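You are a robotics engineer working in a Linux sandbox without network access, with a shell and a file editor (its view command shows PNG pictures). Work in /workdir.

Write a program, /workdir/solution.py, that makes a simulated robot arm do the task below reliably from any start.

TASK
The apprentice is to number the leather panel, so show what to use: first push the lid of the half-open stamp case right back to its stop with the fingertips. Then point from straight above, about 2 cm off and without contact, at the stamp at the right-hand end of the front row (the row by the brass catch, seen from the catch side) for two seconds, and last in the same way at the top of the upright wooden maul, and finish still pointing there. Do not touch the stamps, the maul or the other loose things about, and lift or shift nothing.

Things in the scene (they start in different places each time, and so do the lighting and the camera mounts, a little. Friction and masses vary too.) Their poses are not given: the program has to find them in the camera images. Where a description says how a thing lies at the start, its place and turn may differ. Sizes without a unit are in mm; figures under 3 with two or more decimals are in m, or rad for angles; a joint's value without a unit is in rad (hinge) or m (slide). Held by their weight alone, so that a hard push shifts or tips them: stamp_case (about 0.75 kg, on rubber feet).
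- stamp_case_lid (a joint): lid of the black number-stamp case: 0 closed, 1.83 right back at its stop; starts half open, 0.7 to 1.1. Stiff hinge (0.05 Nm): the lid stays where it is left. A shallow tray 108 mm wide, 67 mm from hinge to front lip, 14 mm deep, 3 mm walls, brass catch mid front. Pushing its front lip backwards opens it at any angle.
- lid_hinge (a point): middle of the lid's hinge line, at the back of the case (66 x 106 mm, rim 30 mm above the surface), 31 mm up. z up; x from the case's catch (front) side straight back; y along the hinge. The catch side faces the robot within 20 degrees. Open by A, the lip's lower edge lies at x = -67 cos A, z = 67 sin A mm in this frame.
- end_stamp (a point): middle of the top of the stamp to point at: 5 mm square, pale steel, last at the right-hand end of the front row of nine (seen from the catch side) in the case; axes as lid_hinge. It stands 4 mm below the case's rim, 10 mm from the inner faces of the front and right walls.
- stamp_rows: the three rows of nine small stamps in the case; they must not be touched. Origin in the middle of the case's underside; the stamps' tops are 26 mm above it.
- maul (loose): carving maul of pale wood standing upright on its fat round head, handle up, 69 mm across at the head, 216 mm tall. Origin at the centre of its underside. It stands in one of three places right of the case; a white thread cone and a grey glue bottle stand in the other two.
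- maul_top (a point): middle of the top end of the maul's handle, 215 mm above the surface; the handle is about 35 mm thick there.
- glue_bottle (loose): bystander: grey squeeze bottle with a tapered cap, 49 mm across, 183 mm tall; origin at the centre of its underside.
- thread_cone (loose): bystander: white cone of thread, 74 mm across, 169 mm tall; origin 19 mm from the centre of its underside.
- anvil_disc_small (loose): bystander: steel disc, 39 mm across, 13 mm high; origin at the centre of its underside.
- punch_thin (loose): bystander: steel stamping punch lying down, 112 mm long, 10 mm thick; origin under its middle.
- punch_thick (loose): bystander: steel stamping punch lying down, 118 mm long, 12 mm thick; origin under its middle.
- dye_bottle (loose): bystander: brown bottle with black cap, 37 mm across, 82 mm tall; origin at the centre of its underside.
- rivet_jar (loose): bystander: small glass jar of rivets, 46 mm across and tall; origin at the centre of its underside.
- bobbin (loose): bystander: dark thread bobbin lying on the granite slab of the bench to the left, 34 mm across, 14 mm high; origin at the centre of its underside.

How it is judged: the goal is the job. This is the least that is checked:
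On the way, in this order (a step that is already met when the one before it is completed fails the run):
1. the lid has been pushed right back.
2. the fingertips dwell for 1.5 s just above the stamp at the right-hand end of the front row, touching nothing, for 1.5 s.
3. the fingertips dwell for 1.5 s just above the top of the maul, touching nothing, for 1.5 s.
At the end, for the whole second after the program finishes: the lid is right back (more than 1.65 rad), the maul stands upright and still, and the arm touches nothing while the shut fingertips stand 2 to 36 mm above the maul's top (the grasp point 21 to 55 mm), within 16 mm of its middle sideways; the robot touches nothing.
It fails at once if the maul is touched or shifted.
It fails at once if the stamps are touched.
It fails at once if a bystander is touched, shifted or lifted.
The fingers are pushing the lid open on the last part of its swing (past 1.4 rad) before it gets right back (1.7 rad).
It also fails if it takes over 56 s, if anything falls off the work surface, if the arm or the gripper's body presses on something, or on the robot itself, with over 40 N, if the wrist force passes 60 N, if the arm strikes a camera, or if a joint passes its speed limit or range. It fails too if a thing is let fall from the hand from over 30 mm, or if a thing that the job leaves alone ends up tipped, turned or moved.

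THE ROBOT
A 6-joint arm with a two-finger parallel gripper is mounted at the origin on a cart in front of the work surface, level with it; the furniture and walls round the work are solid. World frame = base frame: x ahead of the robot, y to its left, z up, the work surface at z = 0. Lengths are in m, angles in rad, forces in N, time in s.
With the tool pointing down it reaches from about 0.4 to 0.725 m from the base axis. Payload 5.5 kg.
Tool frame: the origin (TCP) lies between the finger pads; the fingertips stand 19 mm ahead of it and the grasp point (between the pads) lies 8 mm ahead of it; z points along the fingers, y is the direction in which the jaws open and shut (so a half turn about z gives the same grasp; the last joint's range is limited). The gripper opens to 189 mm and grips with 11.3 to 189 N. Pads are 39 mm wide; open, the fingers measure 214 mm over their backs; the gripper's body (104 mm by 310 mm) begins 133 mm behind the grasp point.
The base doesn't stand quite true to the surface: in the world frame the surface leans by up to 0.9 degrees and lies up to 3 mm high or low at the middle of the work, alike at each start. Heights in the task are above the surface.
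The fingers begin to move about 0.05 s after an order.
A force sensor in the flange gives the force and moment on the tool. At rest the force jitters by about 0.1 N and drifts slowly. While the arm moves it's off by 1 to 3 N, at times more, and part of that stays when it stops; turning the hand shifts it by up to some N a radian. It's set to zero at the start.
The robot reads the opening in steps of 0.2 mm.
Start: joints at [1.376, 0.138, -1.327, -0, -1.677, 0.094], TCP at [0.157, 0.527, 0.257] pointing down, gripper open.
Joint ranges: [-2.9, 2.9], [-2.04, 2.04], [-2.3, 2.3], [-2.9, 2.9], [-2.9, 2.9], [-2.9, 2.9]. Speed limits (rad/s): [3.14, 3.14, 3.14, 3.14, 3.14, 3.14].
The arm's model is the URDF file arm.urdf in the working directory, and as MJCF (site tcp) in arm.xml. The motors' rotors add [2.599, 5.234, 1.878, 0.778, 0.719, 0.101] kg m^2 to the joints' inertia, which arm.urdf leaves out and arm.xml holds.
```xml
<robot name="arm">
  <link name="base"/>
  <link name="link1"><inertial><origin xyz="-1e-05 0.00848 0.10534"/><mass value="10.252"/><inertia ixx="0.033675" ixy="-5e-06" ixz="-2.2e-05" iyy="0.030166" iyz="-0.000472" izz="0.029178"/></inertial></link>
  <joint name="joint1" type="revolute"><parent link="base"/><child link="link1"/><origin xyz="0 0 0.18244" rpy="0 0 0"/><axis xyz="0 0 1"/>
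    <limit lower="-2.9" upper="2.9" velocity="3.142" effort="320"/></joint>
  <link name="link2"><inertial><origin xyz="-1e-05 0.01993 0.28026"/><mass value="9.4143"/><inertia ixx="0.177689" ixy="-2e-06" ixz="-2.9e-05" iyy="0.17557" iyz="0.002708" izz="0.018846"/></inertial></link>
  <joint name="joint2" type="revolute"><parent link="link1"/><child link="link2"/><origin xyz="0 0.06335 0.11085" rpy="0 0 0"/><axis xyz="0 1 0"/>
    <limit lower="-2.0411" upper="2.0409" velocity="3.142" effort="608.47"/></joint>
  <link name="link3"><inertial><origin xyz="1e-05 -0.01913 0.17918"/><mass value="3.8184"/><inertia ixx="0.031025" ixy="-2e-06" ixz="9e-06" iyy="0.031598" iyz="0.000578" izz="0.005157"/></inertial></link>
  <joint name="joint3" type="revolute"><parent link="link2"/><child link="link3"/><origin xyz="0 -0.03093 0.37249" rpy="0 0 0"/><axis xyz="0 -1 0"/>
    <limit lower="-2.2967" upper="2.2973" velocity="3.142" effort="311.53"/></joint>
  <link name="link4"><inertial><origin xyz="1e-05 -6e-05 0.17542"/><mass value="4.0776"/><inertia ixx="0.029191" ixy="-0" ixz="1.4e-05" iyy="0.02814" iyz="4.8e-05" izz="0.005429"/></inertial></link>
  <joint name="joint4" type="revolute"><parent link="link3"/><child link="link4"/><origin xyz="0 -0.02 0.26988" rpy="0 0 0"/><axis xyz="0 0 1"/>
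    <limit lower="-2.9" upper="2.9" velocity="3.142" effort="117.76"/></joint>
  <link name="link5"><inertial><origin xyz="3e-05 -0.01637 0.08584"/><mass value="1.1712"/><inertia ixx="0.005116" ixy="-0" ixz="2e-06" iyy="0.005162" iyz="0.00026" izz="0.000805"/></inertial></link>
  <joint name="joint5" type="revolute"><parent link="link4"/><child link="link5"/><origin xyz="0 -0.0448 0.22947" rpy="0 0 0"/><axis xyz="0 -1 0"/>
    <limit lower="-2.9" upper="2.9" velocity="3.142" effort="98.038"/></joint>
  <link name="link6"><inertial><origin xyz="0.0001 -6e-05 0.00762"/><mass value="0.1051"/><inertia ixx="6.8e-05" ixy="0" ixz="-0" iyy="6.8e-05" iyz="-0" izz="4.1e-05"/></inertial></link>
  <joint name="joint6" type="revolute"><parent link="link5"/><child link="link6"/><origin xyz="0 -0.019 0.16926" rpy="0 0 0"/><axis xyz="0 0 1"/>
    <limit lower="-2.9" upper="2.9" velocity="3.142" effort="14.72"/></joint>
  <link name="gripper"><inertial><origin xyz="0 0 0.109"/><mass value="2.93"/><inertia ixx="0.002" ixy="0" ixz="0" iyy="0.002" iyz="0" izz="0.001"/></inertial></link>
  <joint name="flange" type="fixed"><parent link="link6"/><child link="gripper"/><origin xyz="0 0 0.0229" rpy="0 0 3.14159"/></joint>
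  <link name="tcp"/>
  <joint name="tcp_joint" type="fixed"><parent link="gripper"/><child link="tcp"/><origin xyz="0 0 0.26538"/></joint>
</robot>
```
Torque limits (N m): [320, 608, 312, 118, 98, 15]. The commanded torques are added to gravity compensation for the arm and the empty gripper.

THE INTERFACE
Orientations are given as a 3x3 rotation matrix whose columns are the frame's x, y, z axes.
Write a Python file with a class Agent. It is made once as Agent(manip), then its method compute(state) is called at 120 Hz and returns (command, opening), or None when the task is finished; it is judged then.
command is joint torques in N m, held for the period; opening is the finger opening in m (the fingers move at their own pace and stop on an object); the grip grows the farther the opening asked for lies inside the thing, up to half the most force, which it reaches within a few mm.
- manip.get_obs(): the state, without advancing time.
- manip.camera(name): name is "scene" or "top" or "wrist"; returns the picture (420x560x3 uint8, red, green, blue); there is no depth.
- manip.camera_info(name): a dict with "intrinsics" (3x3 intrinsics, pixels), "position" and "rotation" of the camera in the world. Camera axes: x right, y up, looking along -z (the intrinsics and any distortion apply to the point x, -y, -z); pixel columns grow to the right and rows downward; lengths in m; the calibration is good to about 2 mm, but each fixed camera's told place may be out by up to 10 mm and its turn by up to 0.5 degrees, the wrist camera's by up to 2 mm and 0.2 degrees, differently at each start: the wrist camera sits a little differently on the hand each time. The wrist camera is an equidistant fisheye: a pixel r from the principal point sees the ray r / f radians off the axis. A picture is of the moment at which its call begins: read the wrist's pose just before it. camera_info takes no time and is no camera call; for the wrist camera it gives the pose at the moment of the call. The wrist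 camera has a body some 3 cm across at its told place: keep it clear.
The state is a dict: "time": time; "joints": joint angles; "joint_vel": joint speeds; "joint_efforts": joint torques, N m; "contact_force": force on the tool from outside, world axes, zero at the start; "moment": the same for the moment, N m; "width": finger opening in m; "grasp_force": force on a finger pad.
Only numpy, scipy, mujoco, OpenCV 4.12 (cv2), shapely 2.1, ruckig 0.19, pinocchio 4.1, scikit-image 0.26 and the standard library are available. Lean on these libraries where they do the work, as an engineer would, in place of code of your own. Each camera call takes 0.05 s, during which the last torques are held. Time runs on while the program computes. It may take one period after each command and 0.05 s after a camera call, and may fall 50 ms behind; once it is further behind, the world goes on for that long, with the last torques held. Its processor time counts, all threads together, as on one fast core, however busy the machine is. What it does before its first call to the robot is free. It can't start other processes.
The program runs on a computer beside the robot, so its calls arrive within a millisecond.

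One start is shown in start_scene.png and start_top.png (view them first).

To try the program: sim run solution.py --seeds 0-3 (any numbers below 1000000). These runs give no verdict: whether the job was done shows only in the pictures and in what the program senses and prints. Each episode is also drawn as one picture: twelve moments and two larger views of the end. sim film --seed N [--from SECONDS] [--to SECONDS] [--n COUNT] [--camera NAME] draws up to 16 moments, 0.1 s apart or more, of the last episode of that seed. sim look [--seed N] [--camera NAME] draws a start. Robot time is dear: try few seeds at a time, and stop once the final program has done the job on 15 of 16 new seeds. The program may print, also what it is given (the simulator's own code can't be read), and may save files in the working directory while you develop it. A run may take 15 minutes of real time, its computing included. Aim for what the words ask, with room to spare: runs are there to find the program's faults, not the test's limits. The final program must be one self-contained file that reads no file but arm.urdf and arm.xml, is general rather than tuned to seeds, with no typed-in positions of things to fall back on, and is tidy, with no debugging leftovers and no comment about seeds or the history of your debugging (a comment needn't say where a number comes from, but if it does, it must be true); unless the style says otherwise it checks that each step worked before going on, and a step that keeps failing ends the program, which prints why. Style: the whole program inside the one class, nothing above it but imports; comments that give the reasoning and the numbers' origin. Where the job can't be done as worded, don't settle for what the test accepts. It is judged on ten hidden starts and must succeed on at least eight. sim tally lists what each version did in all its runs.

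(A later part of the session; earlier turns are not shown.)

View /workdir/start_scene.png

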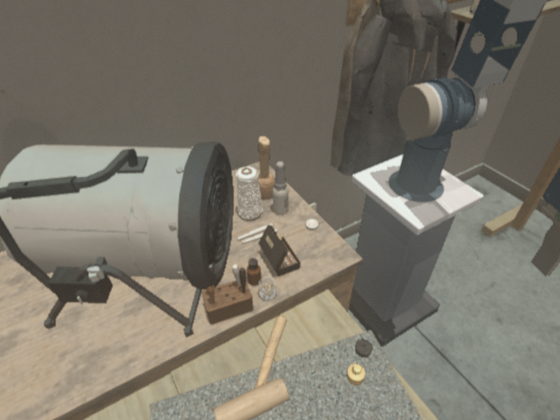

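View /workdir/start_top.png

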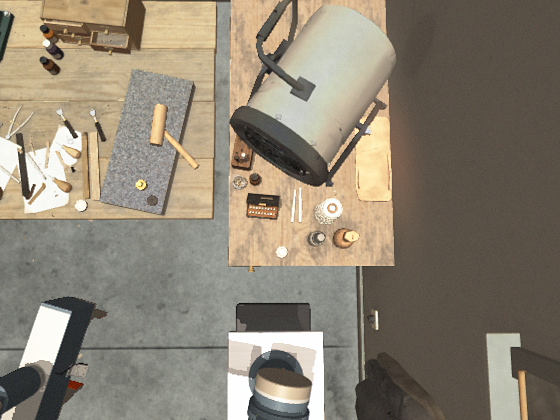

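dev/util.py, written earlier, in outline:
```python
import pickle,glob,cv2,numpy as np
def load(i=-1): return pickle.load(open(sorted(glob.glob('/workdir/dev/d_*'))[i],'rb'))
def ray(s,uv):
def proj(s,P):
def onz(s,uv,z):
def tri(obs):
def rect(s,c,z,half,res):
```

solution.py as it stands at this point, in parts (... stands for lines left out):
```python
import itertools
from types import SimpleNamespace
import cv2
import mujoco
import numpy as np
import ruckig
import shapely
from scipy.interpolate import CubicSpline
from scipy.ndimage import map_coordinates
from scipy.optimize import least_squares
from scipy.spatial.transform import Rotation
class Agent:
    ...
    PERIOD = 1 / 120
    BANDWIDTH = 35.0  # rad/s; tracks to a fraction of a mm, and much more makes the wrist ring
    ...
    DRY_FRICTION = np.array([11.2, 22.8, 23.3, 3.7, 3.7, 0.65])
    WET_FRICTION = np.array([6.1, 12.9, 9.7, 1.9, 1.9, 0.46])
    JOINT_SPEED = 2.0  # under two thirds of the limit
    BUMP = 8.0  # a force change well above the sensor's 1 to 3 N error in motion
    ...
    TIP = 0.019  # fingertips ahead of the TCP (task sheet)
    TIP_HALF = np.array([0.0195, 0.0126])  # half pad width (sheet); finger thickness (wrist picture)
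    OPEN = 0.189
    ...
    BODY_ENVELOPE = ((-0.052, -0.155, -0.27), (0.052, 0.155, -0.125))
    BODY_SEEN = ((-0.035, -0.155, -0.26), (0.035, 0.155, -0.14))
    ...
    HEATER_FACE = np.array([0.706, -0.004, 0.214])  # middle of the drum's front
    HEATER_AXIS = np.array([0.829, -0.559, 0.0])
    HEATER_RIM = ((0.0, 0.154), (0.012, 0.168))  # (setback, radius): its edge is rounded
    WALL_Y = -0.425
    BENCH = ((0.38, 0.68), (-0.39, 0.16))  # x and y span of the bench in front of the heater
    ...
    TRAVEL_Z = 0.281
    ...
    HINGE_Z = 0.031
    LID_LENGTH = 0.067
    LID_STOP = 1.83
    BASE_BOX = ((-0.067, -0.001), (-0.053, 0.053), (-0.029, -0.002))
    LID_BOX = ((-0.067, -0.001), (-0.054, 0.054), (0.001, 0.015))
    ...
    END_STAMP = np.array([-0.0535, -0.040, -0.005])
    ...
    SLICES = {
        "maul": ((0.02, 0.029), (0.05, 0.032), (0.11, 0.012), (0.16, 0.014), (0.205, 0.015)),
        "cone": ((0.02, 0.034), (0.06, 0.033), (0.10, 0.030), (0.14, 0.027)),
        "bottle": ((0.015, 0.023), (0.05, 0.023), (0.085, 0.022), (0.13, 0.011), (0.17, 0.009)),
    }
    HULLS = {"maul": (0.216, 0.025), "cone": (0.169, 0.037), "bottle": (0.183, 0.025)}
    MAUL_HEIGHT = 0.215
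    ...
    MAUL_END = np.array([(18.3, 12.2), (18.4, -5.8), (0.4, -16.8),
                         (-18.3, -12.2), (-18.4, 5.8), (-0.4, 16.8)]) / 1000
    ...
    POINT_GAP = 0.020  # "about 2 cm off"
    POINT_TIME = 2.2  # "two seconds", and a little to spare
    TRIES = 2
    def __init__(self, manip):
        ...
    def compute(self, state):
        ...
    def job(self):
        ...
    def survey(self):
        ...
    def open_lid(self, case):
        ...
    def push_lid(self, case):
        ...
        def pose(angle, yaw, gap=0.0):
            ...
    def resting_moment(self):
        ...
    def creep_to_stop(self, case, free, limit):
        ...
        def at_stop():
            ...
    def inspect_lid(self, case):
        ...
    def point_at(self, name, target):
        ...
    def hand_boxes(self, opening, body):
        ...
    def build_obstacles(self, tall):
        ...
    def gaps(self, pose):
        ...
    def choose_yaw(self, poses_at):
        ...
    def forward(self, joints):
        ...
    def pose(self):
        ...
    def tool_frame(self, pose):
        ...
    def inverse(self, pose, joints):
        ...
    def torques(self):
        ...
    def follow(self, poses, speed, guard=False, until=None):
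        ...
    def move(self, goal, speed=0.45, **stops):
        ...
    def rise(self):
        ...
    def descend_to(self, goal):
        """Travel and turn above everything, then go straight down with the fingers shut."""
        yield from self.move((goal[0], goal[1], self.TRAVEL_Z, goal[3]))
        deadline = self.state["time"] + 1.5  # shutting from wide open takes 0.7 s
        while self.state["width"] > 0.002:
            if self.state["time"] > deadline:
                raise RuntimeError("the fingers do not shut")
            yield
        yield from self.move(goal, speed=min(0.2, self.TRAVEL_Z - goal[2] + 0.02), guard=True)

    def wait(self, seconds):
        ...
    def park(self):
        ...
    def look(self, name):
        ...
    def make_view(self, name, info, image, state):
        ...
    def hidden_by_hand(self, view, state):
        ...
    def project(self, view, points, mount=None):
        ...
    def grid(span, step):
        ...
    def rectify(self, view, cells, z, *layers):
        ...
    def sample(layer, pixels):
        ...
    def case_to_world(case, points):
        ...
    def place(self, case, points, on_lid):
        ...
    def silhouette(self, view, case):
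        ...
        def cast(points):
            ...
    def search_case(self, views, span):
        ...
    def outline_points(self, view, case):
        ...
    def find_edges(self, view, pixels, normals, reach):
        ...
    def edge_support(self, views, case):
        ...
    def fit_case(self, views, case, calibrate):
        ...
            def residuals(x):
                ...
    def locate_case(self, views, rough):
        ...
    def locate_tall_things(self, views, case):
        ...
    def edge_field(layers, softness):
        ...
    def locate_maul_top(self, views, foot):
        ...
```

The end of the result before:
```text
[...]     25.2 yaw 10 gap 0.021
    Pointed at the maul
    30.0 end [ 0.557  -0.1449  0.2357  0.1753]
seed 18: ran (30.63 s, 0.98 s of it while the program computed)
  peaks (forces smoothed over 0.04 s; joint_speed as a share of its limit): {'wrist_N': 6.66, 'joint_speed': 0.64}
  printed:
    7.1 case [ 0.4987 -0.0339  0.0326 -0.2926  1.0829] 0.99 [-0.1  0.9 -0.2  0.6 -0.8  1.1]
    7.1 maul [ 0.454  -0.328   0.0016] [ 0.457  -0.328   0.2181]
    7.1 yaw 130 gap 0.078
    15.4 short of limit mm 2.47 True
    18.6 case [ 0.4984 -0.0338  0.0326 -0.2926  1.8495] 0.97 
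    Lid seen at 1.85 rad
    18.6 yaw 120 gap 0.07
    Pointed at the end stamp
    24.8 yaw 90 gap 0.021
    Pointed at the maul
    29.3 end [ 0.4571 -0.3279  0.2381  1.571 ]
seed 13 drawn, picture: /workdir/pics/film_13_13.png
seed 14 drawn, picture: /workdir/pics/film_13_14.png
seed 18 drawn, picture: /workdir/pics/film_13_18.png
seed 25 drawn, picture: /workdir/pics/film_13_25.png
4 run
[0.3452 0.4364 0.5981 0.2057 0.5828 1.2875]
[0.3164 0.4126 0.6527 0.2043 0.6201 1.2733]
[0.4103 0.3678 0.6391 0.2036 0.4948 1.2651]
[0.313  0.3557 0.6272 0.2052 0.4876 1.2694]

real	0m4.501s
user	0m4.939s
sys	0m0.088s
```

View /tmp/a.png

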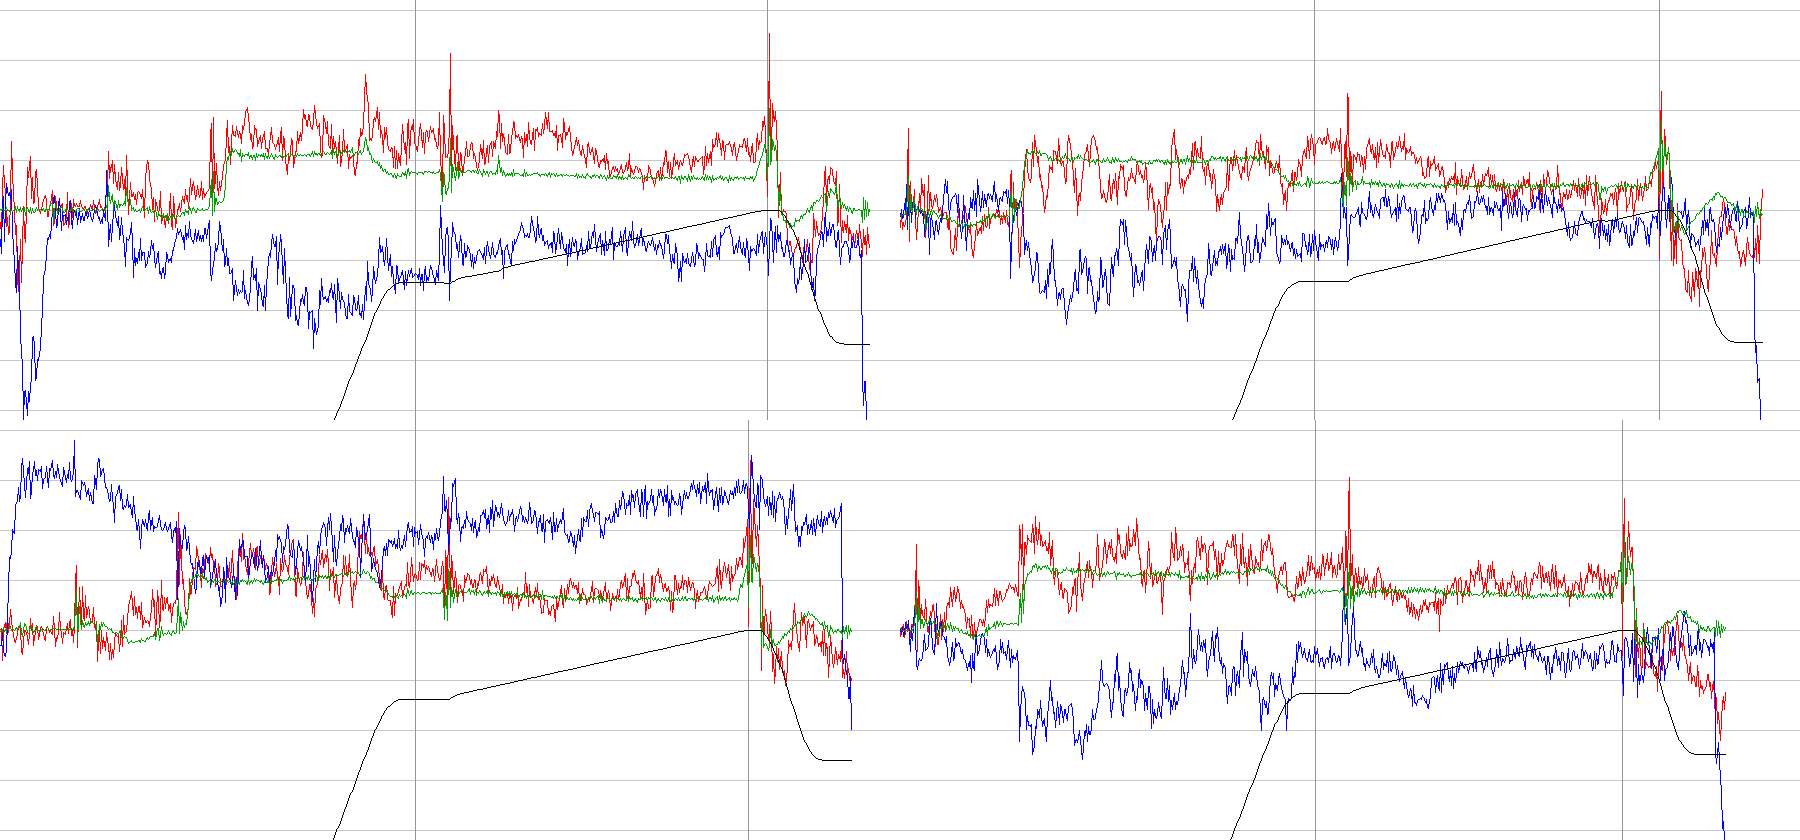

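```bash
cd /workdir; cat > dev/t4.py <<'E'
from util import *
import sys
for k in sys.argv[1:]:
    L=np.array(load(int(k))['log']);vz=np.gradient(L[:,3],L[:,0]);dn=(vz<-.003)&(L[:,0]>8);i=np.flatnonzero(np.diff(dn.astype(int)));o=[]
    for a,b in zip(i[::2],i[1::2]):
        if L[a,3]-L[b,3]>.02:
            a-=4;o.append((round(np.linalg.norm(L[a:b+8,5:8]-L[a,5:8],axis=1).max(),1), round(np.linalg.norm(L[b+15:b+30,8:10].mean(0)-L[a-2:a,8:10].mean(0))/.284,2)))
    print(k,np.array(o).T.tolist())
E
python dev/t4.py 4 5 6 8 9 10 11; sim film --seed 25 --from 12 --to 31 --n 12 --camera wrist; sim film --seed 18 --from 12 --to 30 --n 6 --camera scene
```

```text
4 [[4.7, 4.0, 2.2], [0.11, 0.05, 0.08]]
5 [[4.3, 4.4, 2.4], [0.06, 0.04, 0.04]]
6 [[3.9, 4.8, 1.9], [0.03, 0.06, 0.04]]
8 [[3.7, 4.5, 2.7], [0.12, 0.07, 0.05]]
9 [[3.7, 4.0, 2.7], [0.1, 0.07, 0.04]]
10 [[3.8, 4.5, 2.4], [0.1, 0.06, 0.05]]
11 [[4.2, 3.8, 2.6], [0.02, 0.05, 0.09]]
picture: /workdir/pics/part_1_25.png
picture: /workdir/pics/part_2_18.png
```

View /workdir/pics/part_1_25.png

View /workdir/pics/part_2_18.png

```bash
cd /workdir; cat solution.py
```

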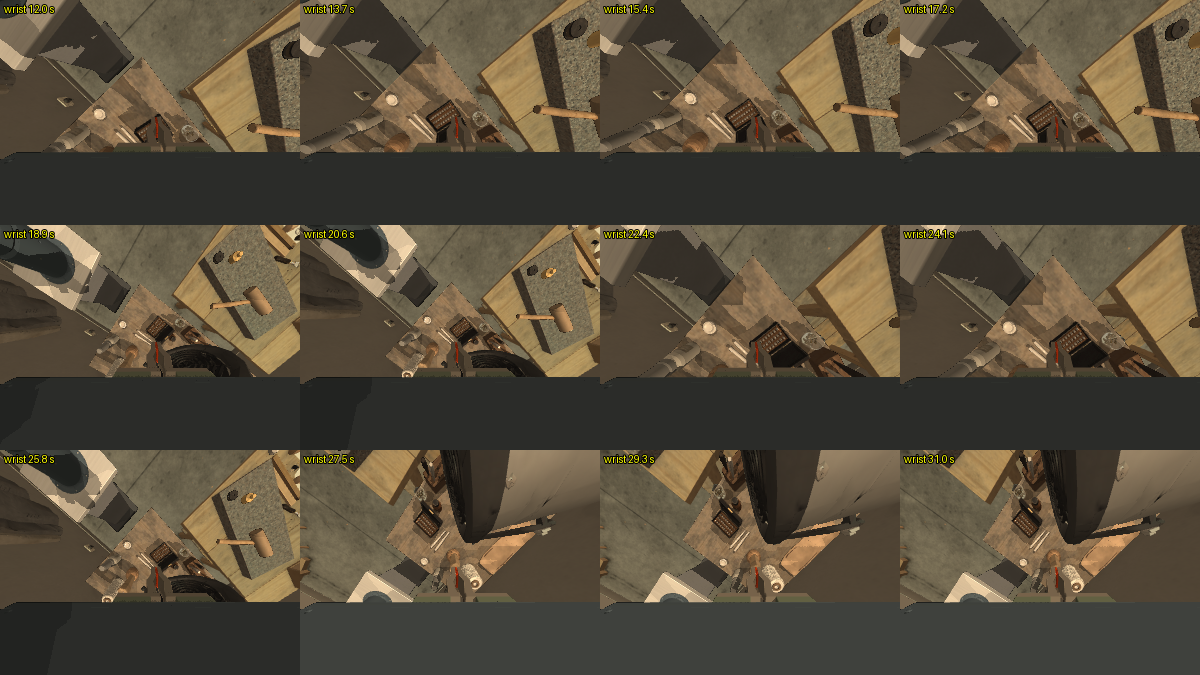

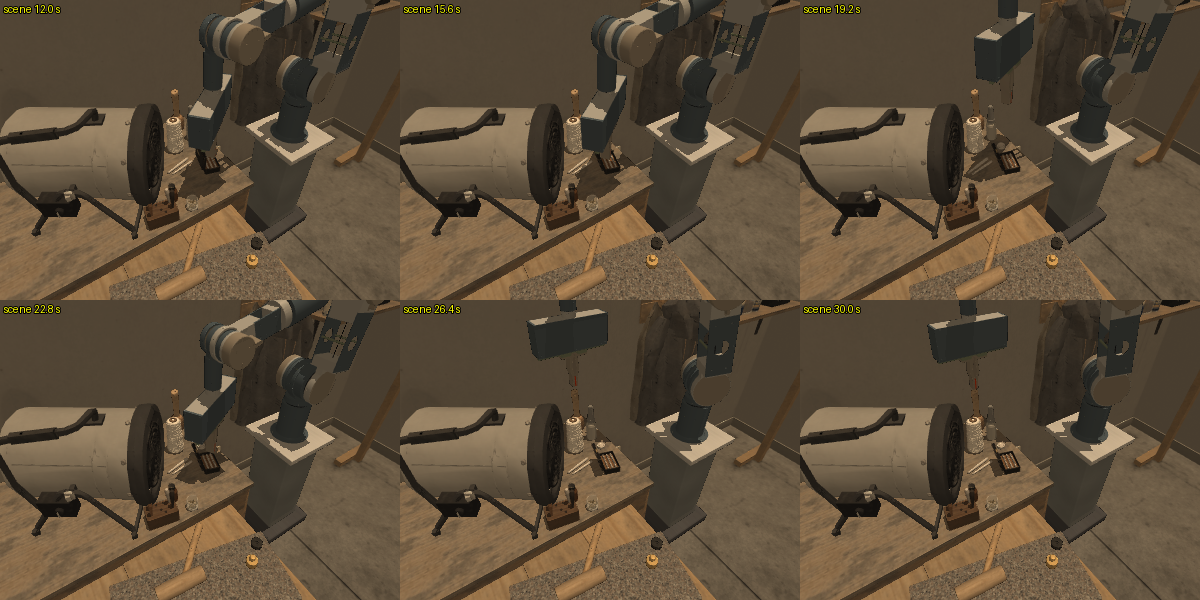

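```text
import itertools
from types import SimpleNamespace

import cv2
import mujoco
import numpy as np
import ruckig
import shapely
from scipy.interpolate import CubicSpline
from scipy.ndimage import map_coordinates
from scipy.optimize import least_squares
from scipy.spatial.transform import Rotation


class Agent:
    """Opens the stamp case, points at the end stamp, then at the maul.

    The job is a generator, advanced once per control period. The tool always
    points straight down, so a pose is (x, y, z, yaw): the middle of the
    fingertips and the heading of the tool's x axis. Units are m, rad, N, s.
    """

    # ---- Arm ----
    PERIOD = 1 / 120
    BANDWIDTH = 35.0  # rad/s; tracks to a fraction of a mm, and much more makes the wrist ring
    # Joint friction, fitted to logged torques. Joint 4 hardly moves with the
    # tool upright, so it is given joint 5's values.
    DRY_FRICTION = np.array([11.2, 22.8, 23.3, 3.7, 3.7, 0.65])
    WET_FRICTION = np.array([6.1, 12.9, 9.7, 1.9, 1.9, 0.46])
    JOINT_SPEED = 2.0  # under two thirds of the limit
    BUMP = 8.0  # a force change well above the sensor's 1 to 3 N error in motion

    # ---- Hand ----
    TIP = 0.019  # fingertips ahead of the TCP (task sheet)
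    TIP_HALF = np.array([0.0195, 0.0126])  # half pad width (sheet); finger thickness (wrist picture)
    OPEN = 0.189
    # The gripper's body in the tool frame: as the task sheet gives it, for keeping
    # clear, and the slimmer shape that the cameras show, for masking pictures.
    BODY_ENVELOPE = ((-0.052, -0.155, -0.27), (0.052, 0.155, -0.125))
    BODY_SEEN = ((-0.035, -0.155, -0.26), (0.035, 0.155, -0.14))

    # ---- Fixed furniture, measured in camera pictures ----
    HEATER_FACE = np.array([0.706, -0.004, 0.214])  # middle of the drum's front
    HEATER_AXIS = np.array([0.829, -0.559, 0.0])
    HEATER_RIM = ((0.0, 0.154), (0.012, 0.168))  # (setback, radius): its edge is rounded
    WALL_Y = -0.425
    BENCH = ((0.38, 0.68), (-0.39, 0.16))  # x and y span of the bench in front of the heater
    # Fingertip height for travel: 65 mm over the maul, and it puts the
    # gripper's body 40 mm over the heater's drum.
    TRAVEL_Z = 0.281

    # ---- Case, in the hinge frame (task sheet; feet and gaps at the hinge from pictures) ----
    HINGE_Z = 0.031
    LID_LENGTH = 0.067
    LID_STOP = 1.83
    BASE_BOX = ((-0.067, -0.001), (-0.053, 0.053), (-0.029, -0.002))
    LID_BOX = ((-0.067, -0.001), (-0.054, 0.054), (0.001, 0.015))
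    # 3 mm of wall and 10 mm more from the front and the right, 26 mm above the surface.
    END_STAMP = np.array([-0.0535, -0.040, -0.005])

    # ---- Tall things: (height, radius) ----
    # Overall sizes are from the task sheet, the shapes between from pictures.
    # SLICES lie inside each thing, for finding it; HULLS enclose it, for avoiding it.
    SLICES = {
        "maul": ((0.02, 0.029), (0.05, 0.032), (0.11, 0.012), (0.16, 0.014), (0.205, 0.015)),
        "cone": ((0.02, 0.034), (0.06, 0.033), (0.10, 0.030), (0.14, 0.027)),
        "bottle": ((0.015, 0.023), (0.05, 0.023), (0.085, 0.022), (0.13, 0.011), (0.17, 0.009)),
    }
    HULLS = {"maul": (0.216, 0.025), "cone": (0.169, 0.037), "bottle": (0.183, 0.025)}
    MAUL_HEIGHT = 0.215
    # The handle's end is a squashed hexagon; corners measured in wrist pictures.
    MAUL_END = np.array([(18.3, 12.2), (18.4, -5.8), (0.4, -16.8),
                         (-18.3, -12.2), (-18.4, 5.8), (-0.4, 16.8)]) / 1000

    # ---- The job ----
    POINT_GAP = 0.020  # "about 2 cm off"
    POINT_TIME = 2.2  # "two seconds", and a little to spare
    TRIES = 2

    def __init__(self, manip):
        cv2.setNumThreads(1)
        self.manip = manip
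        self.arm = mujoco.MjModel.from_xml_path("arm.xml")
        self.arm.opt.gravity[:] = 0  # the robot compensates gravity itself
        self.arm.opt.disableflags |= mujoco.mjtDisableBit.mjDSBL_CONSTRAINT
        self.data = mujoco.MjData(self.arm)
        self.state = None
        self.setpoint = None  # joint angles, speeds, accelerations; None while parked
        self.integral = np.zeros(6)
        self.opening = self.OPEN
        self.mount = np.zeros(6)  # correction to the wrist camera's told pose, in its own axes
        self.obstacles = self.hand_corners = None
        self.steps = self.job()

    def compute(self, state):
        self.state = state
        try:
            next(self.steps)
        except StopIteration:
            return None
        except RuntimeError as reason:
            print(f"Stopped at {state['time']:.1f} s: {reason}")
            return None
        return self.torques(), self.opening

    # ------------------------------------------------------------------ the job

    def job(self):
        case, tall, maul_top = yield from self.survey()
        self.build_obstacles(tall)
        self.opening = 0.0
        case = yield from self.open_lid(case)
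        yield from self.point_at("the end stamp", self.case_to_world(case, self.END_STAMP))
        yield from self.rise()
        yield from self.point_at("the maul", maul_top)

    def survey(self):
        """Find the case, the three tall things and the maul's top."""
        top = yield from self.look("top")
        rough = self.search_case([top], self.BENCH)
        x, y = self.case_to_world(rough, [-0.033, 0, 0])[:2]
        x = np.clip(x, 0.46, 0.52)  # keeps the open fingers away from the heater
        views = []
        for attempt in range(self.TRIES):
            # Out along the bench and back, turning the hand as it goes: the
            # camera stands 10 cm off the tool's axis, so this gives stereo, and it
            # tells the camera's mounting error from the things' places. A second
            # try is made from a little higher, for other backgrounds and shadows.
            z = self.TRAVEL_Z + 0.03 * attempt
            for pose in ((x - 0.04, y, z, -0.3), (0.44, -0.22, z, 0.0), (0.48, -0.24, z, 1.2),
                         (0.48, -0.19, z, 2.25), (x, y, z, 2.6), (x - 0.02, y - 0.04, z, 1.4)):
                yield from self.move(pose)
                views.append((yield from self.look("wrist")))
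            try:
                case = self.locate_case(views, rough)
                tall = self.locate_tall_things(views, case)
                maul_top = self.locate_maul_top(views, tall["maul"])
                tall["maul"][:2] = maul_top[:2]  # the handle leans, and its top is what the gripper could hit
                return case, tall, maul_top
            except RuntimeError as reason:
                print(f"Survey failed: {reason}")
        raise RuntimeError("the case and the tall things could not be located")

    def open_lid(self, case):
        """Push the lid to its stop, look whether it is there, and return the case as now seen."""
        for _ in range(self.TRIES):
            yield from self.push_lid(case)
            case = yield from self.inspect_lid(case)
            print(f"Lid seen at {case[4]:.2f} rad")
            if case[4] > self.LID_STOP - 0.05:  # 3 mm at the lip
                return case
        raise RuntimeError("the lid does not go back to its stop")

    def push_lid(self, case):
        start = case[4]

        def pose(angle, yaw, gap=0.0):
            # The fingertips follow the lip's arc. They reach 13 mm below its edge
            # at first and 8 mm from 1.6 rad on: rising a little faster than the lip,
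            # their friction helps it up instead of jamming it. They push 33 mm left
            # of the middle, clear of the catch and away from the tall things.
            turn = yaw - case[3]
            lead = self.TIP_HALF @ np.abs([np.cos(turn), np.sin(turn)])
            depth = np.interp(angle, [0.7, 1.6], [0.013, 0.008])
            tip = [-self.LID_LENGTH * np.cos(angle) - lead - gap, 0.033,
                   self.LID_LENGTH * np.sin(angle) - depth]
            return np.r_[self.case_to_world(case, tip), yaw]

        yaw = self.choose_yaw(lambda a: [pose(start, a, 0.01), pose(self.LID_STOP, a)])
        yield from self.descend_to(pose(start, yaw, 0.01))
        free = yield from self.resting_moment()
        yield from self.move(pose(start, yaw), speed=0.025, guard=True)
        near = self.LID_STOP - 0.09  # 6 mm short, several times the error of the case's place
        if start < near - 0.02:
            arc = [pose(a, yaw) for a in np.linspace(start, near, 25)]
            yield from self.follow(arc, speed=0.035, guard=True)
        if not (yield from self.creep_to_stop(case, free, pose(self.LID_STOP + 0.06, yaw))):
            print("The lid's stop was not felt")
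        yield from self.move(pose(self.LID_STOP, yaw, 0.012), speed=0.05)
        yield from self.rise()

    def resting_moment(self):
        yield from self.wait(0.1)
        moments = []
        for _ in range(20):
            moments.append(self.state["moment"])
            yield
        return np.mean(moments, axis=0)

    def creep_to_stop(self, case, free, limit):
        """Push on towards limit at 3 mm/s; return True on feeling the lid reach its stop.

        The hinge takes 0.05 Nm / 65 mm = 0.77 N, and at the stop the case tips at only
        about 2 N. The force reading wanders by as much as that difference, but the
        moment, over the 284 mm from flange to fingertips, gives the push to 0.1 N.
        """
        hinge_axis = np.array([-np.sin(case[3]), np.cos(case[3]), 0])
        pushes = []

        def at_stop():
            pushes.append((self.state["moment"] - free) @ hinge_axis / 0.284)
            return len(pushes) > 20 and np.mean(pushes[-3:]) > max(np.median(pushes), 0.77) + 0.45

        return (yield from self.move(limit, speed=0.003, until=at_stop))

    def inspect_lid(self, case):
        """Measure the case again from two sides, the shut fingers out of the line of sight."""
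        x, y = case[:2]
        yaw = np.clip(self.pose()[3], 0.0, 2.2)
        views = []
        for side in (-0.06, 0.06):
            shift = Rotation.from_euler("z", yaw).apply([-0.07, side, 0])
            spot = (np.clip(x - 0.03 + shift[0], 0.42, 0.56), y + shift[1], self.TRAVEL_Z, yaw)
            yield from self.move(spot)
            views.append((yield from self.look("wrist")))
        angles = np.arange(0.7, 1.9, 0.04)
        support = [self.edge_support(views, np.r_[case[:4], a]) for a in angles]
        seen = self.fit_case(views, np.r_[case[:4], angles[np.argmax(support)]], calibrate=False)
        if np.linalg.norm(seen[:2] - case[:2]) > 0.004:
            raise RuntimeError("the case has moved")
        return np.r_[case[:4], seen[4]]

    def point_at(self, name, target):
        tip = target + [0, 0, self.POINT_GAP]
        goal = np.r_[tip, self.choose_yaw(lambda a: [np.r_[tip, a]])]
        yield from self.descend_to(goal)
        yield from self.wait(0.3)
        yield from self.park()
        yield from self.wait(self.POINT_TIME)
        miss = np.linalg.norm(self.pose()[:3] - tip)
        if miss > 0.002:
            raise RuntimeError(f"the fingertips are {miss * 1000:.0f} mm off their place over {name}")
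        print(f"Pointed at {name}")

    # ------------------------------------------------------------ keeping clear

    def hand_boxes(self, opening, body):
        """The hand as (low corner, high corner) boxes in the tool frame; finger sizes from pictures."""
        boxes = [body]
        for half, thick, near, far in ((*self.TIP_HALF, -0.04, self.TIP),  # fingertip
                                       (0.021, 0.024, -0.11, -0.035),  # shank
                                       (0.030, 0.066, -0.125, -0.105)):  # slide
            inner, outer = opening / 2, opening / 2 + thick
            boxes += [((-half, inner, near), (half, outer, far)),
                      ((-half, -outer, near), (half, -inner, far))]
        return np.array(boxes)

    def build_obstacles(self, tall):
        """Describe the shut hand, and what it could strike, as upright prisms: (outline, top)."""
        prisms = [(shapely.box(-1, self.WALL_Y - 1, 2, self.WALL_Y), 2.0)]
        for name, foot in tall.items():
            height, radius = self.HULLS[name]
            prisms.append((shapely.Point(foot[:2]).buffer(radius), foot[2] + height))
        # The hand comes from above, so the upper half of the heater's drum will do, in 1 cm steps.
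        across = np.cross([0, 0, 1], self.HEATER_AXIS)
        for level in np.arange(0, self.HEATER_RIM[-1][1], 0.01):
            corners = [self.HEATER_FACE + depth * self.HEATER_AXIS + side * np.sqrt(radius ** 2 - level ** 2) * across
                       for setback, radius in self.HEATER_RIM if radius > level
                       for depth in (setback, 0.45) for side in (-1, 1)]
            prisms.append((shapely.multipoints(corners).convex_hull, self.HEATER_FACE[2] + level + 0.01))
        self.obstacles = [np.array(column) for column in zip(*prisms)]
        tcp, axes = self.forward(self.state["joints"])
        camera = (self.manip.camera_info("wrist")["position"] - tcp) @ axes
        boxes = [*self.hand_boxes(0.0, self.BODY_ENVELOPE), np.array([camera - 0.02, camera + 0.02])]
        self.hand_corners = np.array([list(itertools.product(*box.T)) for box in boxes])

    def gaps(self, pose):
        """Each part of the hand's least distance from any obstacle on the way straight down to a pose."""
        tcp, axes = self.tool_frame(pose)
        corners = self.hand_corners @ axes.T + tcp
        outlines, tops = self.obstacles
        beside = shapely.distance(shapely.convex_hull(shapely.multipoints(corners))[:, None], outlines)
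        above = corners[..., 2].min(1, keepdims=True) - tops
        return np.hypot(beside, above.clip(0)).min(1)

    def choose_yaw(self, poses_at):
        """The heading that leaves the 310 mm long gripper most room at the given poses."""
        now, best = self.pose()[3], None
        for yaw in np.radians(np.arange(-90, 160, 5)):
            poses = poses_at(yaw)
            # Joint 6 is about the bearing less the heading; stay 0.2 rad inside its range.
            if any(abs(np.arctan2(p[1], p[0]) - yaw) > 2.7 for p in poses):
                continue
            gaps = np.concatenate([self.gaps(p) for p in poses])
            # Once every gap exceeds some 6 cm, the shorter turn decides.
            cost = np.exp(-gaps / 0.008).sum() + 0.001 * abs(yaw - now)
            if best is None or cost < best[0]:
                best = (cost, yaw, gaps.min())
        if best[2] < 0.002:
            raise RuntimeError("there is no room for the gripper at any heading")
        return best[1]

    # ------------------------------------------------------------------- motion

    def forward(self, joints):
        self.data.qpos[:] = joints
        mujoco.mj_kinematics(self.arm, self.data)
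        return self.data.site_xpos[0].copy(), self.data.site_xmat[0].reshape(3, 3).copy()

    def pose(self):
        tcp, axes = self.forward(self.state["joints"])
        return np.r_[tcp + self.TIP * axes[:, 2], np.arctan2(axes[1, 0], axes[0, 0])]
< truncated lines 303-425 >
...   for layer, values in zip(layers, bench))
        return view

    def hidden_by_hand(self, view, state):
        """The pixels whose rays meet a box of the hand (slab test on every fourth pixel)."""
        rows, columns = view.clear.shape
        offset = (np.dstack(np.meshgrid(np.arange(1.5, columns, 4), np.arange(1.5, rows, 4)))
                  - view.centre) / view.focal
        angle = np.linalg.norm(offset, axis=2)
        rays = np.dstack([offset * np.sinc(angle / np.pi)[..., None], np.cos(angle)]) * [1, -1, -1]
        tcp, axes = self.forward(state["joints"])
        rays, eye = np.moveaxis(rays @ view.axes.T @ axes, 2, 0), (view.position - tcp) @ axes
        hidden = np.zeros(angle.shape, np.uint8)
        for box in self.hand_boxes(state["width"], self.BODY_SEEN):
            reach = (box - eye)[..., None, None] / rays
            hidden |= reach.min(0).max(0).clip(0) < reach.max(0).min(0)
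        hidden = cv2.dilate(hidden, np.ones((3, 3), np.uint8))
        return cv2.resize(hidden, (columns, rows), interpolation=cv2.INTER_NEAREST) > 0

    def project(self, view, points, mount=None):
        """Pixels (column, row) of world points."""
        local = (points - view.position) @ view.axes
        if not view.wrist:
            return view.centre + view.focal * local[..., :2] * [-1, 1] / local[..., 2:]
        mount = self.mount if mount is None else mount
        local = (local - mount[:3]) @ cv2.Rodrigues(mount[3:])[0]
        radius = np.hypot(local[..., 0], local[..., 1])[..., None] + 1e-12
        return view.centre + view.focal * local[..., :2] * [1, -1] / radius * np.arctan2(radius, -local[..., 2:])

    @staticmethod
    def grid(span, step):
        """World x, y of a map's cells; rows run along x and columns along y."""
        return np.dstack(np.meshgrid(*(np.arange(low, high, step) for low, high in span), indexing="ij"))

    def rectify(self, view, cells, z, *layers):
        """The picture's layers as they fall on the level plane at height z; zero outside it."""
        pixels = self.project(view, np.dstack([cells, np.full(cells.shape[:2], z)])).astype(np.float32)
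        return [cv2.remap(layer, pixels, None, cv2.INTER_LINEAR) for layer in layers]

    @staticmethod
    def sample(layer, pixels):
        return map_coordinates(layer, [pixels[..., 1], pixels[..., 0]], order=1)

    # ----------------------------------------------------------------- the case
    # A case is (x, y, z of the hinge's middle, heading, lid angle).

    @staticmethod
    def case_to_world(case, points):
        c, s = np.cos(case[3]), np.sin(case[3])
        return np.asarray(points) @ np.array([[c, s, 0], [-s, c, 0], [0, 0, 1]]) + case[:3]

    def place(self, case, points, on_lid):
        """World positions of points given on the base or, where on_lid, on the closed lid."""
        c, s = np.cos(case[4]), np.sin(case[4])
        swung = points @ np.array([[c, 0, -s], [0, 1, 0], [s, 0, c]])
        return self.case_to_world(case, np.where(np.asarray(on_lid)[..., None], swung, points))

    def silhouette(self, view, case):
        """The case's shape as cast from the camera on the plane z = 0, and that casting."""
        def cast(points):
            return view.position[:2] + (points - view.position)[..., :2] * (
                view.position[2] / (view.position[2] - points[..., 2:]))
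        hulls = [shapely.multipoints(cast(self.place(case, np.array(list(itertools.product(*box))), lid))).convex_hull
                 for box, lid in ((self.BASE_BOX, False), (self.LID_BOX, True))]
        return shapely.union(*hulls), cast

    def search_case(self, views, span):
        """The best match, within a span, for a dark case-shaped patch with a light rim around it."""
        step, half = 0.002, 0.13
        middle = np.mean(span, axis=1)
        cells = self.grid(np.add(span, [-half, half]), step)
        size, darkness = round(2 * half / step), []
        for view in views:
            # In blue, the case's brown lining is as dark as its shell.
            darkness += self.rectify(view, cells, 0.0, np.clip(1.8 - 2 * view.blue, 0, 1) * view.clear)
        best, found = -1, None
        for heading, lid in itertools.product(np.radians(np.arange(-30, 31, 6)), (0.75, 0.9, 1.05)):
            case, score = np.r_[middle, self.HINGE_Z, heading, lid], 0
            for view, dark in zip(views, darkness):
                outline = shapely.get_coordinates(self.silhouette(view, case)[0]) - middle + half
                patch = np.zeros((size, size), np.float32)
                cv2.fillPoly(patch, [np.round(outline[:, ::-1] / step).astype(np.int32)], 1)
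                rim = cv2.dilate(patch, np.ones((11, 11))) - patch
                score += cv2.matchTemplate(dark, patch / patch.sum() - rim / rim.sum(), cv2.TM_CCORR) / len(views)
            if score.max() > best:
                cell = np.unravel_index(score.argmax(), score.shape)
                best, found = score.max(), np.r_[cells[cell] + half, case[2:]]
        if best < 0.2:
            raise RuntimeError("nothing on the bench looks like the stamp case")
        return found

    def outline_points(self, view, case):
        """Points on the case's edges that form its outline in a view, with pixels and outward normals."""
        points, along, on_lid = [], [], []
        for box, lid in ((self.BASE_BOX, False), (self.LID_BOX, True)):
            for axis in range(3):
                spans = list(box)
                spans[axis] = np.arange(box[axis][0] + 0.003, box[axis][1] - 0.002, 0.003)
                edge = list(itertools.product(*spans))
                points += edge
                along += [np.eye(3)[axis]] * len(edge)
                on_lid += [lid] * len(edge)
        points, along, on_lid = np.array(points), np.array(along), np.array(on_lid)
        world = self.place(case, points, on_lid)
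        shape, cast = self.silhouette(view, case)
        pixels = self.project(view, world)
        shape = shape.buffer(0.002, join_style="mitre").buffer(-0.002, join_style="mitre")  # closes the slit at the hinge
        keep = shapely.distance(shape.boundary, shapely.points(cast(world))) < 1e-5
        keep &= self.sample(view.clear, pixels) > 0.99
        tangent = self.project(view, self.place(case, points + 0.001 * along, on_lid)) - pixels
        normals = tangent[:, ::-1] * [1, -1] / np.linalg.norm(tangent, axis=1, keepdims=True)
        # Each box is convex, so outward is away from its middle.
        middles = np.where(on_lid[:, None], np.mean(self.LID_BOX, axis=1), np.mean(self.BASE_BOX, axis=1))
        away = pixels - self.project(view, self.place(case, middles, on_lid))
        normals *= np.sign((normals * away).sum(1, keepdims=True))
        return points[keep], on_lid[keep], pixels[keep], normals[keep]

    def find_edges(self, view, pixels, normals, reach):
        """How far along each normal the dark-to-light step lies, and whether there is one."""
        offsets = np.arange(-reach - 1.5, reach + 1.51, 0.25)
        line = pixels[:, None] + offsets[:, None] * normals[:, None]
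        profile = self.sample(view.light, line) + 0.01
        inner, outer = profile[:, :-12], profile[:, 12:]  # 1.5 pixels to either side
        # The case's faces differ in shade, but all are dark and neutral; what lies
        # beyond its outline is light or, if it is bench in shadow, still warm.
        beyond = (outer > 0.55) | ((outer > 0.25) & (self.sample(view.warmth, line[:, 12:]) > 0.8))
        # The step in 1 / brightness favours the black case's edge over a shadow's.
        strength = (1 / inner - 1 / outer) * beyond
        step = strength.argmax(1)
        window = np.take_along_axis(profile, step[:, None] + np.arange(13), 1)
        rise = np.diff(window, axis=1).clip(0) + 1e-6
        shift = offsets[step] + rise @ (np.arange(12) + 0.5) * 0.25 / rise.sum(1)
        return shift, (strength.max(1) > 0) & (window[:, -1] > 1.4 * window[:, 0])

    def edge_support(self, views, case):
        """The share of the predicted outline that has an edge within 1.5 pixels."""
        hits = []
        for view in views:
            _, _, pixels, normals = self.outline_points(view, case)
            shift, found = self.find_edges(view, pixels, normals, 3)
            hits += list(found & (np.abs(shift) < 1.5))
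        return np.mean(hits) if hits else 0.0

    def fit_case(self, views, case, calibrate):
        """Fit the two-box model to the outline in all views; with calibrate, the camera's mount too."""
        # Unknowns: the case, the mount, and how many pixels blur adds to the outline.
        # Their priors come from the task sheet's tolerances.
        prior = np.r_[case, self.mount, 0.0]
        spread = np.r_[1, 1, 0.003, 10, 10, [0.0015] * 3, [0.003] * 3, 0.3]
        if not calibrate:
            spread[[2, 5, 6, 7, 8, 9, 10]] = 1e-5
        x = prior.copy()
        for reach in (8, 5, 3, 2, 2):
            matches = []
            for view in views:
                points, on_lid, pixels, normals = self.outline_points(view, x[:5])
                shift, found = self.find_edges(view, pixels, normals, reach)
                edges = pixels + shift[:, None] * normals
                matches.append((view, points[found], on_lid[found], edges[found], normals[found]))

            def residuals(x):
                misses = [((self.project(view, self.place(x[:5], points, on_lid), x[5:11]) - edges)
                           * normals).sum(1) + x[11] for view, points, on_lid, edges, normals in matches]
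                # Halved and squashed, so that stray edges count for little but the priors stay quadratic.
                return np.r_[np.arcsinh(np.concatenate(misses) * 8 / reach) * reach / 8, (x - prior) / spread]

            x = least_squares(residuals, x, x_scale=np.minimum(spread, 0.01), max_nfev=8).x
            self.mount = x[5:11]
        if self.edge_support(views, x[:5]) < 0.6:
            raise RuntimeError("the model of the case does not fit its outline")
        return x[:5]

    def locate_case(self, views, rough):
        # Only the views from nearly overhead show the whole case against the bench.
        views = [v for v in views if np.linalg.norm(v.position[:2] - rough[:2]) < 0.2]
        self.mount = np.zeros(6)
        # The top camera's told pose can put the case 25 mm out.
        case = self.search_case(views, rough[:2, None] + [-0.04, 0.04])
        return self.fit_case(views, case, calibrate=True)

    # ---------------------------------------------------------- the tall things

    def locate_tall_things(self, views, case):
        """Where each thing's slices lie on its colour in all views at once: a visual hull."""
        step = 0.002
        cells = self.grid((self.BENCH[0], (self.BENCH[1][0], case[1] - 0.07)), step)
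        ground = case[2] - self.HINGE_Z
        colours = []
        for view in views:
            # Against the bench's 1, warmth is about 1.5 on the maul and under 0.7 on
            # the cone and the bottle; the heater is as neutral as they, but black.
            neutral = np.clip((0.95 - view.warmth) / 0.2, 0, 1) * np.clip((view.light - 0.3) / 0.1, 0, 1)
            colours.append({"maul": np.clip((view.warmth - 1.1) / 0.3, 0, 1), "cone": neutral, "bottle": neutral})
        free, places = np.ones(cells.shape[:2], bool), {}
        for name, slices in self.SLICES.items():  # the cone before the bottle, which would fit inside it
            levels = []
            for height, radius in slices:
                disc = cv2.getStructuringElement(cv2.MORPH_ELLIPSE, (2 * round(radius / step) + 1,) * 2)
                disc = disc.astype(np.float32) / disc.sum()
                total, seen = 0, 0.1
                for view, colour in zip(views, colours):
                    layers = self.rectify(view, cells, ground + height, colour[name] * view.clear, view.clear)
                    total, seen = total + layers[0], seen + layers[1]
                levels.append(cv2.filter2D(total, -1, disc) / cv2.filter2D(seen, -1, disc))
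            score = np.prod(np.clip(levels, 0.01, 1), axis=0) ** (1 / len(slices)) * free
            if score.max() < 0.45:
                raise RuntimeError(f"the {name} is not to be seen")
            spot = cells[np.unravel_index(score.argmax(), score.shape)]
            places[name] = np.r_[spot, ground]
            free &= np.linalg.norm(cells - spot, axis=2) > 0.055
        return places

    @staticmethod
    def edge_field(layers, softness):
        """Edge directions as doubled-angle vectors: blind to contrast, and texture averages out."""
        field, energy = 0, softness ** 2
        for layer in layers:
            across, down = (cv2.Scharr(layer, -1, *order) / 32 for order in ((1, 0), (0, 1)))
            field = field + np.dstack([across ** 2 - down ** 2, 2 * across * down])
            energy = energy + across ** 2 + down ** 2
        return field / energy[..., None]

    def locate_maul_top(self, views, foot):
        """The height and place at which all views show the handle end's hexagon together."""
        step, half = 0.001, 26
        cells = self.grid(foot[:2, None] + [-0.045, 0.045], step)
        templates = []
        for turn in np.radians(np.arange(0, 180, 6)):
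            corners = self.case_to_world([0, 0, 0, turn], np.c_[self.MAUL_END, np.zeros(6)])[:, 1::-1]
            patch = np.zeros((2 * half + 1,) * 2, np.uint8)
            cv2.fillPoly(patch, [np.round((corners / step + half) * 16).astype(np.int32)], 255, cv2.LINE_AA, 4)
            field = self.edge_field([cv2.GaussianBlur(patch.astype(np.float32) / 255, (0, 0), 0.8)], 0.2)
            templates.append(field / np.linalg.norm(field, axis=2).sum())
        centre = foot + [0, 0, self.MAUL_HEIGHT]
        views = [v for v in views if self.sample(v.clear, self.project(v, centre[None]))[0] > 0.99]
        if len(views) < 2:
            raise RuntimeError("the maul's top is in fewer than two views")
        shades = [np.log(view.light) for view in views]
        best, top = -1, None
        # The bench's lean can put the top 6 mm off the height expected from the case.
        for z in centre[2] + np.arange(-0.009, 0.0091, 0.0015):
            field = 0
            for view, shade in zip(views, shades):
                *layers, clear = self.rectify(view, cells, z, shade, view.warmth, view.clear)
                clear = cv2.erode(clear, np.ones((5, 5)))
                field = field + self.edge_field(layers, 0.04) * clear[..., None] / len(views)
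            score = np.max([cv2.matchTemplate(field, t, cv2.TM_CCORR) for t in templates], axis=0)
            if score.max() > best:
                row, column = np.unravel_index(score.argmax(), score.shape)
                best, top = score.max(), np.r_[cells[row + half, column + half], z]
        if best < 0.2:
            raise RuntimeError("the end of the maul's handle is not to be seen")
        return top
```

```bash
cd /workdir; python - <<'E'
s=open('solution.py').read()
def rep(a,b):
    global s
    assert a in s,a
    s=s.replace(a,b)
rep("    BUMP = 8.0  # a force change well above the sensor's 1 to 3 N error in motion\n","""    BUMP = 10.0  # N; twice the largest force change logged in free descents
    TOUCH = 0.15  # Nm; 0.5 N at the fingertips, four times the largest logged drift at rest
""")
rep("    # 3 mm of wall and 10 mm more from the front and the right, 26 mm above the surface.\n","""    # 3 mm of wall and 10 mm more from the front and the right, 26 mm above the
    # surface; x is trimmed by half a mm to match the pictures.
""")
rep("""    # SLICES lie inside each thing, for finding it; HULLS enclose it, for avoiding it.
""","""    # SLICES lie inside each thing, for finding it. HULLS enclose it, for avoiding it;
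    # the maul's covers the handle only, as its head is far below the gripper's body.
""")
rep("self.LID_STOP - 0.05:  # 3 mm at the lip","self.LID_STOP - 0.03:  # 2 mm at the lip")
rep("""        yield from self.descend_to(pose(start, yaw, 0.01))
        free = yield from self.resting_moment()
""","""        free = yield from self.descend_to(pose(start, yaw, 0.01))
""")
a=s.index("    def resting_moment");b=s.index("    def creep_to_stop")
s=s[:a]+s[b:]
rep("""            return len(pushes) > 20 and np.mean""","""            # The first half second (1 mm) holds the jolt of the joints breaking loose.
            return len(pushes) > 60 and np.mean""")
rep("""        yield from self.wait(0.3)
        yield from self.park()
        yield from self.wait(self.POINT_TIME)
""","""        yield from self.park()
        yield from self.wait(self.POINT_TIME)
""")
rep('''print(f"Pointed at {name}")''','''print(f"Pointed at {name} at {np.round(target, 3)}, "
              f"the hand {self.gaps(goal).min() * 1000:.0f} mm from the nearest obstacle")''')
rep('''"""Travel and turn above everything, then go straight down with the fingers shut."""''','''"""Travel and turn above everything, then go straight down with the fingers shut.

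        Returns the resting moment there, having checked by it that the hand touches nothing.
        """''')
rep('''        yield from self.move(goal, speed=min(0.2, self.TRAVEL_Z - goal[2] + 0.02), guard=True)
''','''        above = yield from self.resting_moment()
        # A short descent is made slowly too: none takes much under a second.
        yield from self.move(goal, speed=min(0.2, self.TRAVEL_Z - goal[2] + 0.02), guard=True)
        below = yield from self.resting_moment()
        if np.linalg.norm(below - above) > self.TOUCH:
            yield from self.rise()
            raise RuntimeError("the hand touched something where it should have been free")
        return below

    def resting_moment(self):
        yield from self.wait(0.15)
        moments = []
        for _ in range(20):
            moments.append(self.state["moment"])
            yield
        return np.mean(moments, axis=0)
''')
rep("# Halved and squashed, so that stray edges count for little but the priors stay quadratic.","# Large misses are squashed, so that stray edges count for little; the priors are not.")
rep("        # Their priors come from the task sheet's tolerances.\n","        # The height's and the mount's priors are about the task sheet's tolerances.\n")
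rep('''        shape = shape.buffer(0.002, join_style="mitre").buffer(-0.002, join_style="mitre")  # closes the slit at the hinge
''','''        # Close the slit at the hinge, which is too fine to give edges.
        shape = shape.buffer(0.002, join_style="mitre").buffer(-0.002, join_style="mitre")
''')
rep("and return the case as now seen.","and return the case with the lid as now seen.")
rep('''"""Push the lid to its stop, look whether it is there, and return the case with the lid as now seen."""''','''"""Push the lid to its stop and look whether it is there; return the case with its new lid angle."""''')
rep("# Joint 6 is about the bearing less the heading; stay 0.2 rad inside its range.","# Joint 6 is about the bearing less the heading; stay some 0.2 rad inside its range.")
rep("view.position[2] / (view.position[2] - points[..., 2:]))\n","view.position[2] / (view.position[2] - points[..., 2:]))\n\n")
open('solution.py','w').write(s)
E
awk 'length>120' solution.py; sim run solution.py --seeds 1000-1003
```

```text
seed 1000: ran (32.07 s, 0.87 s of it while the program computed)
  peaks (forces smoothed over 0.04 s; joint_speed as a share of its limit): {'wrist_N': 6.67, 'joint_speed': 0.64}
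  printed:
    Lid seen at 1.84 rad
    Pointed at the end stamp at [ 0.433 -0.029  0.027], the hand 75 mm from the nearest obstacle
    Pointed at the maul at [ 0.474 -0.353  0.22 ], the hand 20 mm from the nearest obstacle
seed 1001: ran (32.5 s, 0.91 s of it while the program computed)
  peaks (forces smoothed over 0.04 s; joint_speed as a share of its limit): {'wrist_N': 6.68, 'joint_speed': 0.64}
  printed:
    Lid seen at 1.84 rad
    Pointed at the end stamp at [0.436 0.028 0.025], the hand 51 mm from the nearest obstacle
    Pointed at the maul at [ 0.562 -0.168  0.214], the hand 19 mm from the nearest obstacle
seed 1002: ran (32.25 s, 0.99 s of it while the program computed)
  peaks (forces smoothed over 0.04 s; joint_speed as a share of its limit): {'wrist_N': 6.71, 'joint_speed': 0.64}
  printed:
    Lid seen at 1.85 rad
    Pointed at the end stamp at [0.51  0.005 0.027], the hand 63 mm from the nearest obstacle
    Pointed at the maul at [ 0.46  -0.208  0.218], the hand 20 mm from the nearest obstacle
seed 1003: ran (32.28 s, 1.14 s of it while the program computed)
  peaks (forces smoothed over 0.04 s; joint_speed as a share of its limit): {'wrist_N': 6.67, 'joint_speed': 0.64}
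  printed:
    Lid seen at 1.86 rad
    Pointed at the end stamp at [0.509 0.036 0.024], the hand 81 mm from the nearest obstacle
    Pointed at the maul at [ 0.568 -0.205  0.216], the hand 22 mm from the nearest obstacle
seed 1000 drawn, picture: /workdir/pics/film_17_1000.png
seed 1001 drawn, picture: /workdir/pics/film_17_1001.png
seed 1002 drawn, picture: /workdir/pics/film_17_1002.png
seed 1003 drawn, picture: /workdir/pics/film_17_1003.png
4 run
```

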